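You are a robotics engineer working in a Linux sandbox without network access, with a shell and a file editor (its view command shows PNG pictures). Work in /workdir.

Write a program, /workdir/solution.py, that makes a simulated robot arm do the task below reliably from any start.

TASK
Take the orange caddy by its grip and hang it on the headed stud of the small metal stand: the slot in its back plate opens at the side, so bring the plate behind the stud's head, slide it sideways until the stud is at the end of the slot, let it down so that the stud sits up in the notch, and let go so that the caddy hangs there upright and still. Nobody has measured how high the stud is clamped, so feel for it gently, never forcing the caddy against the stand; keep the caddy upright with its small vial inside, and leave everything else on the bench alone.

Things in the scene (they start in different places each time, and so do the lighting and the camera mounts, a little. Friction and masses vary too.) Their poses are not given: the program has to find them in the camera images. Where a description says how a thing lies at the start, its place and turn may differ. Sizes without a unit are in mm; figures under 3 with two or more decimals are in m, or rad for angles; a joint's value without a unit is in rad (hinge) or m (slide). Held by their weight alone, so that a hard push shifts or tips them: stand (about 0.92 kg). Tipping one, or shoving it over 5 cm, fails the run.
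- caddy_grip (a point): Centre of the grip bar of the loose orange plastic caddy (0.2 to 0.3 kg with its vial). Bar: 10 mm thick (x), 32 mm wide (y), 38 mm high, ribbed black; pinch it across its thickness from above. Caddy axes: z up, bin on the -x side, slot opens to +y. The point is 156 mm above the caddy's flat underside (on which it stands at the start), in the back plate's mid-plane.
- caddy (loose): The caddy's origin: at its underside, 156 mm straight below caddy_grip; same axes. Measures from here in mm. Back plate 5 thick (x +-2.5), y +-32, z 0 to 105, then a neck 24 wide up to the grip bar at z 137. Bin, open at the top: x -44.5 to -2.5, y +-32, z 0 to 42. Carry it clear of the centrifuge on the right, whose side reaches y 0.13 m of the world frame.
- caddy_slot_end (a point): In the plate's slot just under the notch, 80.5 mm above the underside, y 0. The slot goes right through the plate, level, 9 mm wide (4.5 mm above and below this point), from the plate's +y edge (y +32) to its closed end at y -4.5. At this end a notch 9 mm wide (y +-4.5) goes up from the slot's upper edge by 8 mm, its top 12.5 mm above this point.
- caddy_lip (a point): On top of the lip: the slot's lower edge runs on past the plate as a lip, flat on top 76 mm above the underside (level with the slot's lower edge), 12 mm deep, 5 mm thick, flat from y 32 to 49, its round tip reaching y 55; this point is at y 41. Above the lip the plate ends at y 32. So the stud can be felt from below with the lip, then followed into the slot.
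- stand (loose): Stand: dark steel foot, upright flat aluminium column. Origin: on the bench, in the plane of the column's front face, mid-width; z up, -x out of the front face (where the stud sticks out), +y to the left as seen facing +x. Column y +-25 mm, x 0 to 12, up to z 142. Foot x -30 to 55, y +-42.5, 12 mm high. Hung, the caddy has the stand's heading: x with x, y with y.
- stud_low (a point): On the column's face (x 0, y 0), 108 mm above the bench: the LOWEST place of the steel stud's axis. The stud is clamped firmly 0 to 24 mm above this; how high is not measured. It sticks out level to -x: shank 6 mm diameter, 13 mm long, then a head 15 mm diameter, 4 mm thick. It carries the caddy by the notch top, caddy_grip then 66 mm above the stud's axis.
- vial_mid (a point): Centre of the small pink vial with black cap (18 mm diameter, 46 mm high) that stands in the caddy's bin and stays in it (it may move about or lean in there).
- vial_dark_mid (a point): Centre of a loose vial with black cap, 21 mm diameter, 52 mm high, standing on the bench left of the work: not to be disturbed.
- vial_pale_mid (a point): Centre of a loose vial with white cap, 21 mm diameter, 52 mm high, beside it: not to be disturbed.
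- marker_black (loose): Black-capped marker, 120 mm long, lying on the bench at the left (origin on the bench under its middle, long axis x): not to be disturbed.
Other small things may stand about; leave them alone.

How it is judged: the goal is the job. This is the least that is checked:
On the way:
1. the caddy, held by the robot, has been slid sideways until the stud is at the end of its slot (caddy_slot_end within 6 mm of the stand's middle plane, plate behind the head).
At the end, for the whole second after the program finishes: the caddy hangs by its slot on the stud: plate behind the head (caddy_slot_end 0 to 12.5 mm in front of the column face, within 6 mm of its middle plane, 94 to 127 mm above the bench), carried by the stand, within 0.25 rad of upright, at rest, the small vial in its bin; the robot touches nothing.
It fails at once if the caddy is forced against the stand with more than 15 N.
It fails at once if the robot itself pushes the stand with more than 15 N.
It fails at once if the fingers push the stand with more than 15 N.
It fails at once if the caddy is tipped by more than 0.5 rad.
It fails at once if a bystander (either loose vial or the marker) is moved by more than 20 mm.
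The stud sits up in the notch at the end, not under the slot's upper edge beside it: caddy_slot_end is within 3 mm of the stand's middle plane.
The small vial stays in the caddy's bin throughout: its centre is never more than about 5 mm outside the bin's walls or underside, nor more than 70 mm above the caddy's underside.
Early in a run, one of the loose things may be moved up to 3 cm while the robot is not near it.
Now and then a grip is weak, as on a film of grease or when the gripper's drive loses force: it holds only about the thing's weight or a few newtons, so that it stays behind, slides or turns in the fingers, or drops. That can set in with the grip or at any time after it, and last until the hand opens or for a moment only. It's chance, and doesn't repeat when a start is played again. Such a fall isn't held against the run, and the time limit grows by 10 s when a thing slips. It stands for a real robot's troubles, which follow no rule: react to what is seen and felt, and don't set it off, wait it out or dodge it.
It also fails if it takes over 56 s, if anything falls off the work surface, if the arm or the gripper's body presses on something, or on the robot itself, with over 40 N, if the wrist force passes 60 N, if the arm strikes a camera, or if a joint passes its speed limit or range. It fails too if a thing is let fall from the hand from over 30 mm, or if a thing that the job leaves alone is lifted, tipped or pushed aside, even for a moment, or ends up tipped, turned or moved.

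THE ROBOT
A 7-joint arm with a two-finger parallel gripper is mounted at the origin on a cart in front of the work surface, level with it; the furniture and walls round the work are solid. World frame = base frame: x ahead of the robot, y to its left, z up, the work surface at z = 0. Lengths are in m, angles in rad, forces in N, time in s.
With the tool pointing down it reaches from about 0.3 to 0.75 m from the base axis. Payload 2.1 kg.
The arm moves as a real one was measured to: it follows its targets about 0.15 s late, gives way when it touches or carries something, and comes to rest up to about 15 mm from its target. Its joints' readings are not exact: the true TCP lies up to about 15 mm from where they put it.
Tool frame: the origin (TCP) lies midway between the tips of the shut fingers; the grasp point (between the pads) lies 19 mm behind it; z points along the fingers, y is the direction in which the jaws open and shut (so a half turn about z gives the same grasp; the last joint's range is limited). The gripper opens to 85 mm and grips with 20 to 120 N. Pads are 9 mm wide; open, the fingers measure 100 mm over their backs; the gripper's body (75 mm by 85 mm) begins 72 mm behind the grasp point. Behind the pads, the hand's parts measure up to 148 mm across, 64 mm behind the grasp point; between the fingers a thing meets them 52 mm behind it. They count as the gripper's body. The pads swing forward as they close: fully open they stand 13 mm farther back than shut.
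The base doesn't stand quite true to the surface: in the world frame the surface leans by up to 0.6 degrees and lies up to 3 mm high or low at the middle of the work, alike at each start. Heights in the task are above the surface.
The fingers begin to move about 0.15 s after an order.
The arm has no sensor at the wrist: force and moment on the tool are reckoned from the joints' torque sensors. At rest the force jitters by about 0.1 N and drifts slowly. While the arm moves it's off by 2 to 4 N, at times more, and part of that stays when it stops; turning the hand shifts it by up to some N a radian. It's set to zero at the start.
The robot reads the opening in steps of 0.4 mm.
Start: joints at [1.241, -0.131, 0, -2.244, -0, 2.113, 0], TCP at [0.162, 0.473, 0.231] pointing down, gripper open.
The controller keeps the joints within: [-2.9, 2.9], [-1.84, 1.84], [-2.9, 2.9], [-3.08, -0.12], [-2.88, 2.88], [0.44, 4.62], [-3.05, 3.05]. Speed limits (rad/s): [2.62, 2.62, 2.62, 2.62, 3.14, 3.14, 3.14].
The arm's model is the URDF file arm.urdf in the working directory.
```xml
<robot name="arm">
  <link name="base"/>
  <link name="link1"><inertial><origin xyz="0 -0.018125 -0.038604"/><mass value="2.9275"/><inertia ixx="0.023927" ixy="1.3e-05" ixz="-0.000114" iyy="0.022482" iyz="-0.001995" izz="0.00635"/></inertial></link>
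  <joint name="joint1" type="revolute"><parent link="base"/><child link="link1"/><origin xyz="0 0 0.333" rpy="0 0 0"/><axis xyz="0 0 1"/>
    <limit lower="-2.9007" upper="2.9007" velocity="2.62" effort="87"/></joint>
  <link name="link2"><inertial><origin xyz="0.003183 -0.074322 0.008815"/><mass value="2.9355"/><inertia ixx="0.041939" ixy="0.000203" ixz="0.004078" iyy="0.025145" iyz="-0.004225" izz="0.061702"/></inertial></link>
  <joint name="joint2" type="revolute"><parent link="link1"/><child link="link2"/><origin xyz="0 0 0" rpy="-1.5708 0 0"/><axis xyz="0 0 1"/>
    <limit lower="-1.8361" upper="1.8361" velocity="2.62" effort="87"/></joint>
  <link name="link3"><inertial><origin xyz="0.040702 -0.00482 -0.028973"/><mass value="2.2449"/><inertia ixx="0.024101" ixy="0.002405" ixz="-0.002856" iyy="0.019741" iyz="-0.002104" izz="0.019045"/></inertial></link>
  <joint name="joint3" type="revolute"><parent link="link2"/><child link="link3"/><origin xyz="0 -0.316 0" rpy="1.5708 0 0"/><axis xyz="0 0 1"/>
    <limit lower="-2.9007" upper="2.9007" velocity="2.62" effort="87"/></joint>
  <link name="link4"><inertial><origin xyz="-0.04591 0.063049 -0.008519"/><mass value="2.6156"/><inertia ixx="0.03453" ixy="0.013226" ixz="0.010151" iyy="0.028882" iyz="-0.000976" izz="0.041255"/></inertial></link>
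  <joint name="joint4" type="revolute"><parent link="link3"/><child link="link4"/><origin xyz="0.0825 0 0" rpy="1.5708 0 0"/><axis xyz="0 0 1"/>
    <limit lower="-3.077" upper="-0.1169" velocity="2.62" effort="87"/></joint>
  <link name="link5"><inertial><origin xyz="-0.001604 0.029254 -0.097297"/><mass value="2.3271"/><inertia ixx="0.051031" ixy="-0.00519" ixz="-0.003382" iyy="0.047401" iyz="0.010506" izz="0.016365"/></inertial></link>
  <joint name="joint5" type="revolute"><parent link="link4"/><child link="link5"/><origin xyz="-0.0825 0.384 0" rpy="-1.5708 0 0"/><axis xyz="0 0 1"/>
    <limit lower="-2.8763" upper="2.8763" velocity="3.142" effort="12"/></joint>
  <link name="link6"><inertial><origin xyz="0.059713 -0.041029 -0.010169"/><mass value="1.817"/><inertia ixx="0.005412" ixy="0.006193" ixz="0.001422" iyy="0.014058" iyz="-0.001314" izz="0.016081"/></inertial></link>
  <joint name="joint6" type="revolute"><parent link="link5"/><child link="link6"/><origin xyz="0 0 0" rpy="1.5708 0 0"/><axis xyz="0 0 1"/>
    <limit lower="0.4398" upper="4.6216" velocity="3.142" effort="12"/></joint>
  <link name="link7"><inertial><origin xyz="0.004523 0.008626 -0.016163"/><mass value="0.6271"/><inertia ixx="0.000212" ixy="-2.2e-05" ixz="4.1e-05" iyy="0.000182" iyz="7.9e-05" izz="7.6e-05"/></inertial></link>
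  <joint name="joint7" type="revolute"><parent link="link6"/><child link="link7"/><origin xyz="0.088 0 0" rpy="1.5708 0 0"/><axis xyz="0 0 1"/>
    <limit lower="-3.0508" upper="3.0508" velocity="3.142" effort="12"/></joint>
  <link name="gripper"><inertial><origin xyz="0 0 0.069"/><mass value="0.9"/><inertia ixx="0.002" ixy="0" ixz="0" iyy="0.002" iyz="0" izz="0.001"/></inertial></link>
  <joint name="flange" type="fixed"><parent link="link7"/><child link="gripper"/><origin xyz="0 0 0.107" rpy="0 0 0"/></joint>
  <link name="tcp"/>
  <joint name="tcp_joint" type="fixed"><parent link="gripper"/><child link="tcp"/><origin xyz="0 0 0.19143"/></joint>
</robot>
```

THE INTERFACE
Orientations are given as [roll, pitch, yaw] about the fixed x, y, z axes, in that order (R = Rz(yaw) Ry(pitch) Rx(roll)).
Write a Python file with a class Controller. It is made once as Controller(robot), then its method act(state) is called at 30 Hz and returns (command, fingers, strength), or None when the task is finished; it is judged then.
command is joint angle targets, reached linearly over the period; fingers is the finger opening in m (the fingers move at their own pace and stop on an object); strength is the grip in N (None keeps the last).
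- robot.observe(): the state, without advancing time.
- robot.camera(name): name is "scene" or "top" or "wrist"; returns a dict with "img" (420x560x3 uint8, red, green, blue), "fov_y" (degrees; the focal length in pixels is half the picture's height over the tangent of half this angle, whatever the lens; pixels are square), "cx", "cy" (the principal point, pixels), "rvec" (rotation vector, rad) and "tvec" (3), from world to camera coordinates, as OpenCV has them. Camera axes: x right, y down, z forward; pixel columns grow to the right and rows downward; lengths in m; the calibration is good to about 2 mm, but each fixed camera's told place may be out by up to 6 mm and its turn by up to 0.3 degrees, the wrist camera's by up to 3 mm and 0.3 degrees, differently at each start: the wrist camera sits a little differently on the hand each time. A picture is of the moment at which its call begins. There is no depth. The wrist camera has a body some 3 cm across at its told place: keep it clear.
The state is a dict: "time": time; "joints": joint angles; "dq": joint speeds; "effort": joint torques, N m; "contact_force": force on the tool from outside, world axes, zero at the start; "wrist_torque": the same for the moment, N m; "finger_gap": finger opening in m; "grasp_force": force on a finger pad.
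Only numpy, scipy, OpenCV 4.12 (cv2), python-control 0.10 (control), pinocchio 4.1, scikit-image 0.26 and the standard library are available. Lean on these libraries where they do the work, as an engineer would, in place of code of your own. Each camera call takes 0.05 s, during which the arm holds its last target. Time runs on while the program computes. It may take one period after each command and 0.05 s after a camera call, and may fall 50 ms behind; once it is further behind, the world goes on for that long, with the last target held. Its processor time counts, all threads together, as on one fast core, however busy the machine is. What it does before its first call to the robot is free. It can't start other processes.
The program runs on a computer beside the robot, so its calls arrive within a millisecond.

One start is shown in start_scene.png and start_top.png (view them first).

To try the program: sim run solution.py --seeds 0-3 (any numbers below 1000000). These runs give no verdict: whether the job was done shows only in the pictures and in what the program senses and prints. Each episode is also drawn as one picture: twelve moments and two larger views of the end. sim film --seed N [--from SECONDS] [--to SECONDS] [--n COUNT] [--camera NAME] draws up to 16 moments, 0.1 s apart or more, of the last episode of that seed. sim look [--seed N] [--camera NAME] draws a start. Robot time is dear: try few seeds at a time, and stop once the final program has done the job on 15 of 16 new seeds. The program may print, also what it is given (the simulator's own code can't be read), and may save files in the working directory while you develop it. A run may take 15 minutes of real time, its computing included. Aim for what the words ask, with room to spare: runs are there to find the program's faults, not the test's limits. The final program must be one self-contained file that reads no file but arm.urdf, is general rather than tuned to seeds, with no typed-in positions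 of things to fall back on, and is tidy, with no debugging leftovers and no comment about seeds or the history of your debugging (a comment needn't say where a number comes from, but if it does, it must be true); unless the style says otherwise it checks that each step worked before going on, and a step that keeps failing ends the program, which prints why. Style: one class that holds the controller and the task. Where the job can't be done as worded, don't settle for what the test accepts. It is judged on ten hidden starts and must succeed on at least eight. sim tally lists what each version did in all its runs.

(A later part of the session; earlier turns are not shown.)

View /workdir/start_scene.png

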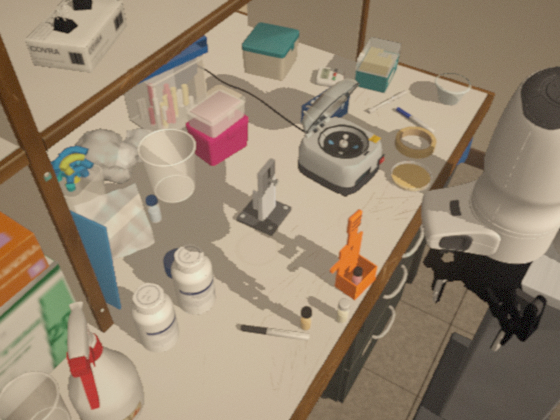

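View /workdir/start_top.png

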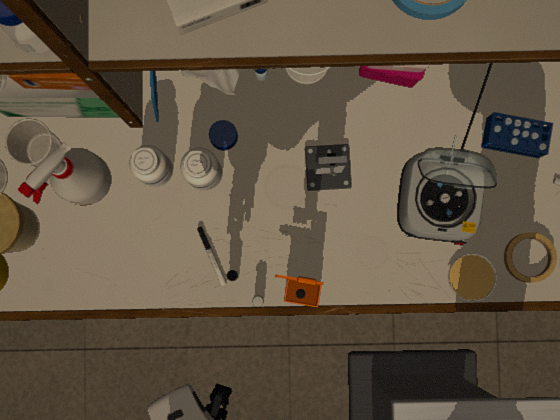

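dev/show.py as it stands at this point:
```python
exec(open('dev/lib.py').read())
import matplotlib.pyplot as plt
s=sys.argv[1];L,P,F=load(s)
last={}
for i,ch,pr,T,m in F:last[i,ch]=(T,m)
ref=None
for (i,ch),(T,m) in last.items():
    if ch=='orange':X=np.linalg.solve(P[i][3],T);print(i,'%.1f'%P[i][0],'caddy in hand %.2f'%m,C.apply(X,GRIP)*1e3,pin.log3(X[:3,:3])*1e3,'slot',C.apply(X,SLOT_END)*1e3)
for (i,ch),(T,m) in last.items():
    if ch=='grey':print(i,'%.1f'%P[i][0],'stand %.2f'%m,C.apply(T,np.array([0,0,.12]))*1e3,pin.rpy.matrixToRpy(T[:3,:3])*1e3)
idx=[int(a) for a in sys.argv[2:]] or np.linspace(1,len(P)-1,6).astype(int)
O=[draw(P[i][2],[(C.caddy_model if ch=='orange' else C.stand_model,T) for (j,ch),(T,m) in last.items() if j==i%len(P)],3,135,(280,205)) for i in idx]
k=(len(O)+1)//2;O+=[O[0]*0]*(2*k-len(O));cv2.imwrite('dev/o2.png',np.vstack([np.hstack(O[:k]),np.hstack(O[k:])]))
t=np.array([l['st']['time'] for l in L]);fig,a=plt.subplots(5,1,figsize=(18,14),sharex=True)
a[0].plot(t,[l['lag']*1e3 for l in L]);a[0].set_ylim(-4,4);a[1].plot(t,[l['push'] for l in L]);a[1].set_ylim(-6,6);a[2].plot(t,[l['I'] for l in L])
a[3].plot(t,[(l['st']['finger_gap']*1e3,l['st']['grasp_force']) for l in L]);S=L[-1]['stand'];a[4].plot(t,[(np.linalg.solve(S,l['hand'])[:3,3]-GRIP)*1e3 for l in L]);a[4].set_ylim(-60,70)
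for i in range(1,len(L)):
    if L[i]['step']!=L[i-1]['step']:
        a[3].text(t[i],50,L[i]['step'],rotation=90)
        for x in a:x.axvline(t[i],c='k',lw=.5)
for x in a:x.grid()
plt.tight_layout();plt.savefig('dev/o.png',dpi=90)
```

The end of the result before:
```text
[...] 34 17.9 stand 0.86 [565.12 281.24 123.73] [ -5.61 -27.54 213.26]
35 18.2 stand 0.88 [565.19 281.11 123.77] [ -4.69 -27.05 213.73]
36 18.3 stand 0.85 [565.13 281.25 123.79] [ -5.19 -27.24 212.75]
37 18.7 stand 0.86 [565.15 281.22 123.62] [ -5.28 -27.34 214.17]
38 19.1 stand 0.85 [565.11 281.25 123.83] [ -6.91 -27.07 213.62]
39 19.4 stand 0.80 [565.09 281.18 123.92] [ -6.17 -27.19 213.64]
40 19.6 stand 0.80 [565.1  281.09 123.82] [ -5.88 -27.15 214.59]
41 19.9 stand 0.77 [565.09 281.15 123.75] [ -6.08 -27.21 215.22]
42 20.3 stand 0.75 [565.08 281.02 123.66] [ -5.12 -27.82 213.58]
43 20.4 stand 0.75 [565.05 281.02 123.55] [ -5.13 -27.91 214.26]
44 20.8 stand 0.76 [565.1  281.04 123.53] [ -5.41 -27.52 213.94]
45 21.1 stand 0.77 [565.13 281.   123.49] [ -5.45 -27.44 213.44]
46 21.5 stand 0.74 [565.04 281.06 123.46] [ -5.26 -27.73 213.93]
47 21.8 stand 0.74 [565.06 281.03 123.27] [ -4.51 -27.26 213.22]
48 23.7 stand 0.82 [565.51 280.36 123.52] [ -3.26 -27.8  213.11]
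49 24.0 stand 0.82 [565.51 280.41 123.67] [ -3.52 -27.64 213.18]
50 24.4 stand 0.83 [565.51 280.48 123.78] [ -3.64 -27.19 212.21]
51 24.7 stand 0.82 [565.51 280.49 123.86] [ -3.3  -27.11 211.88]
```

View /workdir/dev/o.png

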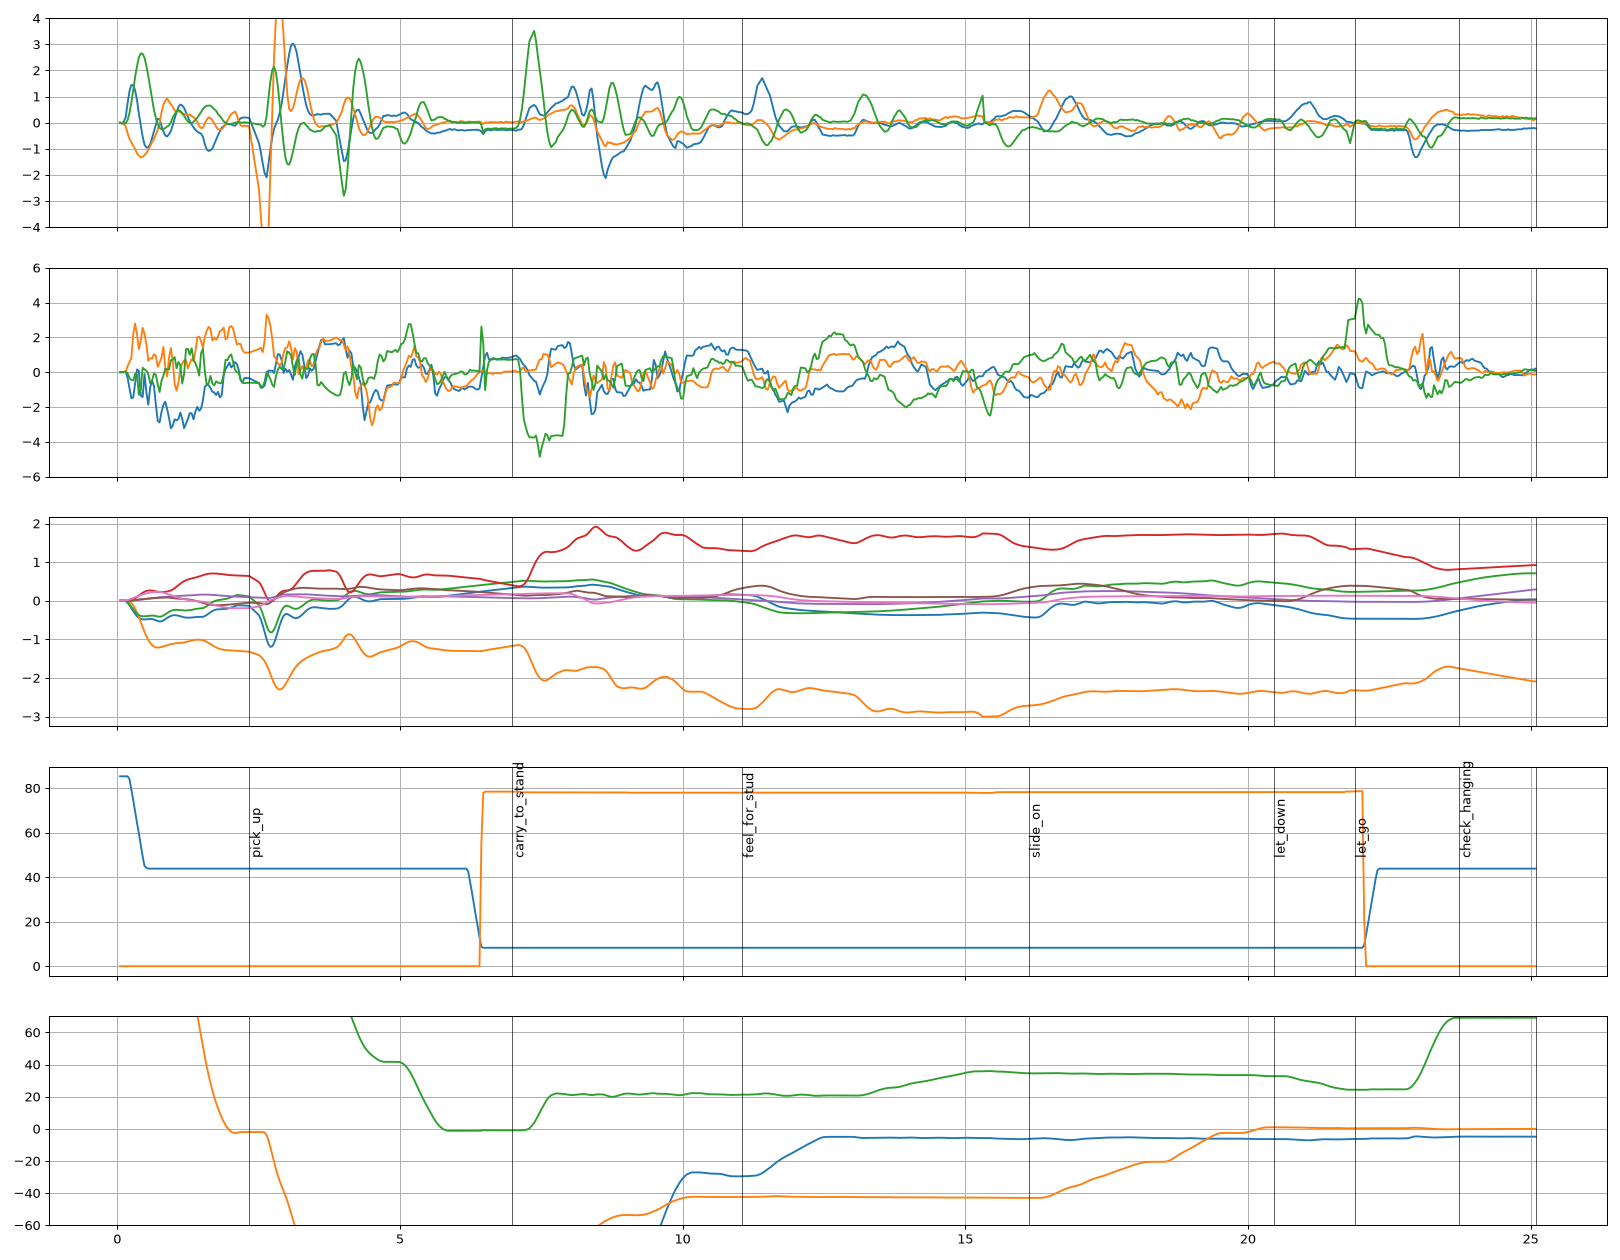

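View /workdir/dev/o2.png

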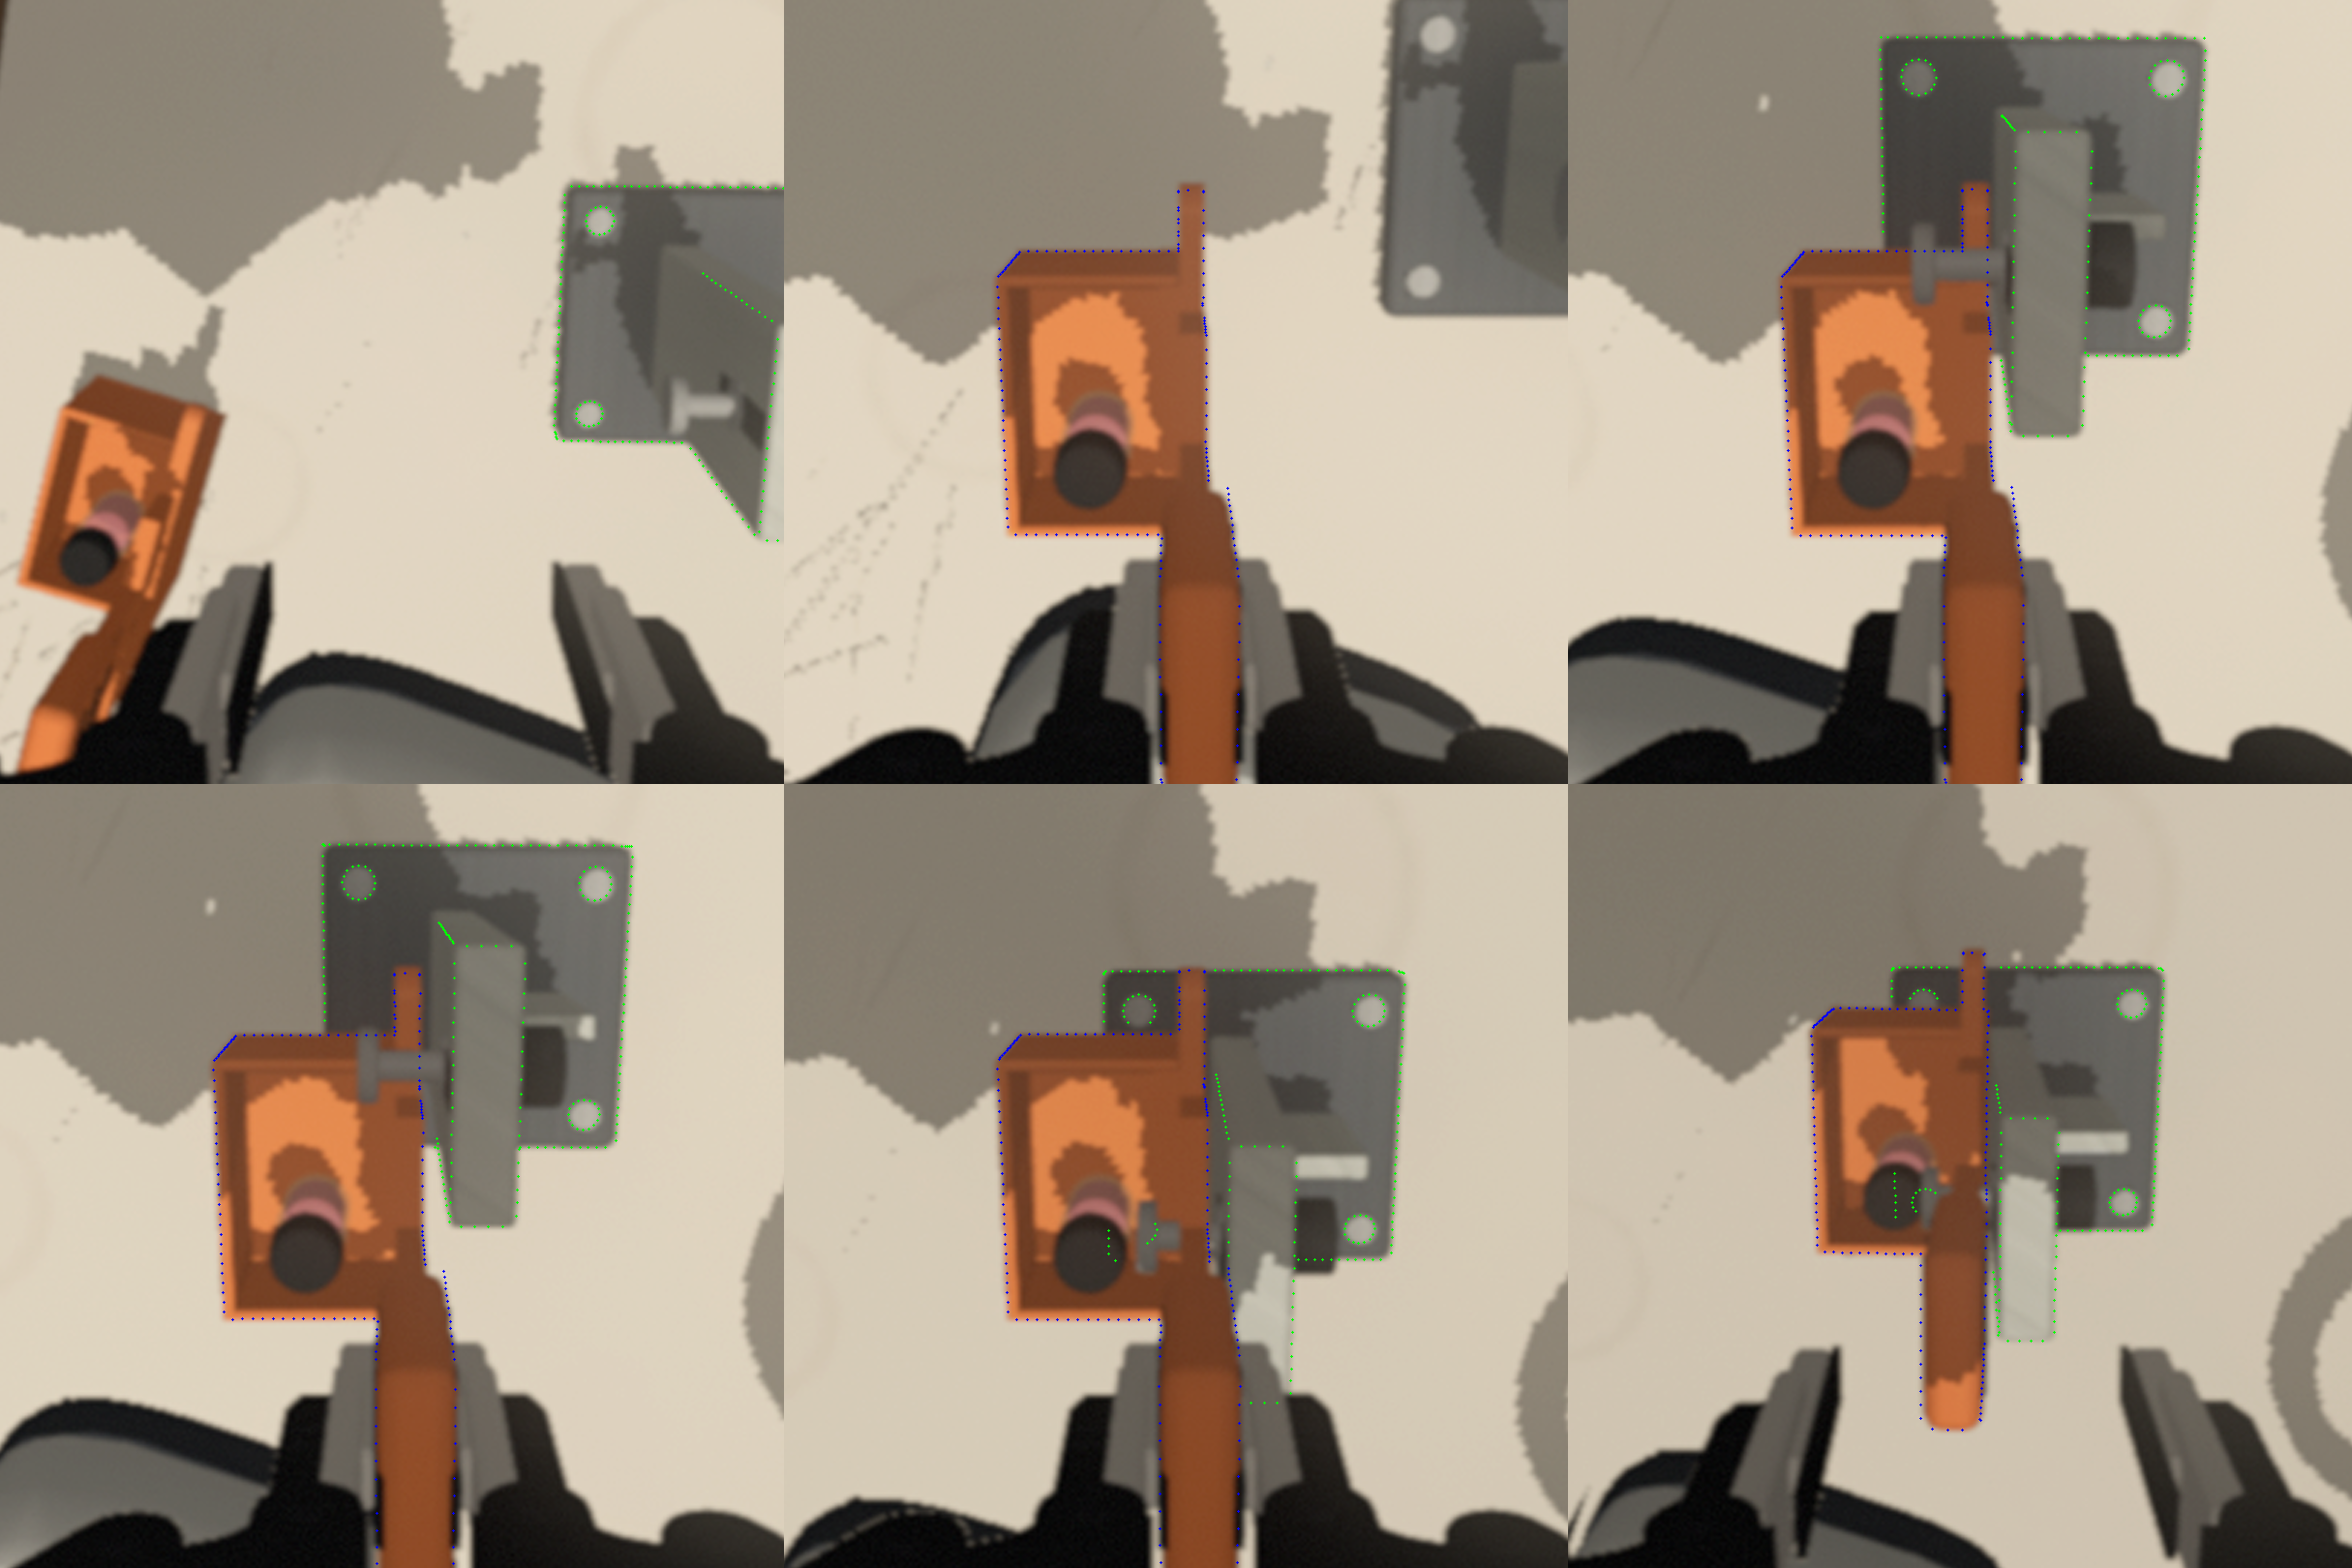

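```bash
cd /workdir; python dev/show.py 2 4 14 27 40 46 -1 | awk 'NR%3==0'; cat > dev/t3.py <<'E'
exec(open('dev/lib.py').read())
L,P,F=load(1)
for i in (6,40):
  p=P[i][2]['img']
  print(i);print(p[172,190:206].T);print(p[148:162,235].T)
E
python dev/t3.py
```

View /workdir/dev/o.png

View /workdir/dev/o2.png

```text
3 5.1 caddy in hand 0.94 [ -0.64   2.28 -38.68] [-6.86 -3.08 12.07] slot [  -0.4     1.77 -114.17]
6 7.5 caddy in hand 0.83 [1.96 0.39 0.74] [ 0.86  0.72 -0.04] slot [  1.9    0.46 -74.76]
9 8.4 caddy in hand 0.84 [1.97 0.07 0.72] [3.54 0.67 0.61] slot [  1.92   0.33 -74.78]
13 9.8 caddy in hand 0.82 [1.96 0.34 0.53] [1.42 1.14 0.19] slot [  1.88   0.45 -74.97]
16 11.0 caddy in hand 0.81 [1.96 0.38 1.14] [ 1.79 -0.12 -1.24] slot [  1.96   0.52 -74.36]
19 12.1 caddy in hand 0.78 [1.95 0.93 1.31] [-1.49 -0.06  0.87] slot [  1.95   0.82 -74.19]
22 13.1 caddy in hand 0.77 [1.97 0.89 1.28] [-1.06  0.2   2.42] slot [  1.96   0.81 -74.22]
25 14.2 caddy in hand 0.76 [1.95 0.77 1.12] [-0.72  0.16  2.17] slot [  1.94   0.71 -74.38]
28 15.4 caddy in hand 0.78 [1.93 0.64 1.12] [0.54 0.08 2.06] slot [  1.92   0.68 -74.38]
31 17.2 caddy in hand 0.77 [1.96 0.64 1.22] [ 0.84 -0.25  2.1 ] slot [  1.98   0.7  -74.28]
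34 18.3 caddy in hand 0.80 [1.97 0.57 0.87] [1.39 0.35 4.11] slot [  1.94   0.67 -74.63]
37 19.1 caddy in hand 0.80 [1.96 0.98 1.37] [-0.74 -0.6   2.81] slot [  2.     0.93 -74.13]
40 20.2 caddy in hand 0.82 [2.01 1.28 1.83] [-1.8  -1.07  3.92] slot [  2.09   1.15 -73.67]
43 21.1 caddy in hand 0.82 [1.94 0.92 1.33] [-0.45 -0.47  2.4 ] slot [  1.97   0.88 -74.17]
46 21.9 caddy in hand 0.82 [1.98 0.82 1.28] [-0.24 -0.3   2.3 ] slot [  2.     0.8  -74.22]
49 22.8 caddy in hand 0.82 [1.98 0.85 1.35] [-0.5   0.01  2.78] slot [  1.98   0.81 -74.15]
52 25.4 caddy in hand 0.87 [ -2.15  -0.86 -47.17] [ -2.33 -40.52  -5.93] slot [   0.91   -1.05 -122.61]
1 2.5 stand 0.89 [622.11 225.85 122.68] [  12.42  -28.56 -263.14]
16 11.0 stand 0.87 [620.89 227.46 123.34] [  10.45  -28.31 -262.76]
19 12.1 stand 0.91 [620.71 227.84 123.6 ] [   7.68  -30.46 -262.42]
22 13.1 stand 0.94 [620.56 227.94 123.55] [   7.48  -31.47 -262.07]
25 14.2 stand 0.94 [620.72 227.82 123.51] [   6.6   -31.09 -262.73]
28 15.4 stand 0.96 [620.8  227.83 123.58] [   7.11  -31.5  -264.05]
31 17.2 stand 0.95 [620.77 227.7  123.55] [   7.03  -31.48 -260.74]
34 18.3 stand 0.90 [620.57 227.81 123.75] [   6.28  -31.43 -260.54]
37 19.1 stand 0.92 [620.41 227.84 124.07] [   5.92  -31.46 -263.71]
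40 20.2 stand 0.87 [620.17 227.74 124.18] [   5.8   -31.4  -264.11]
43 21.1 stand 0.88 [620.17 227.58 123.93] [   5.41  -31.11 -261.04]
46 21.9 stand 0.89 [620.06 227.64 123.87] [   6.16  -31.47 -263.25]
49 22.8 stand 0.87 [619.96 227.71 124.  ] [   5.39  -30.84 -261.22]
52 25.4 stand 0.87 [620.56 227.4  124.2 ] [   4.62  -31.41 -265.5 ]
6
[[123 123 122 123 123 123 123 123 123 123 124 123 123 123 123 124]
 [116 116 116 117 116 116 116 116 117 116 116 116 116 116 116 117]
 [104 105 103 104 104 104 104 104 105 104 104 104 104 104 104 104]]
[[124 124 125 124 124 124 124 121 114 108 106 106 107 107]
 [117 116 117 116 117 116 116 106  83  65  62  62  63  63]
 [104 104 105 104 104 104 103  93  65  43  40  39  39  39]]
40
[[104 103 103 104 103 103 103 103 103 103 102 103 103 103 103 103]
 [ 97  96  96  97  97  96  97  96  97  96  96  97  97  97  96  97]
 [ 87  85  85  86  86  85  86  86  86  85  85  86  86  86  85  86]]
[[101 102 102 102 102 102 102  99  94  88  87  87  88  87]
 [ 95  95  95  95  95  95  95  86  66  51  49  49  50  49]
 [ 84  85  84  84  84  84  84  75  52  33  31  29  31  30]]
```

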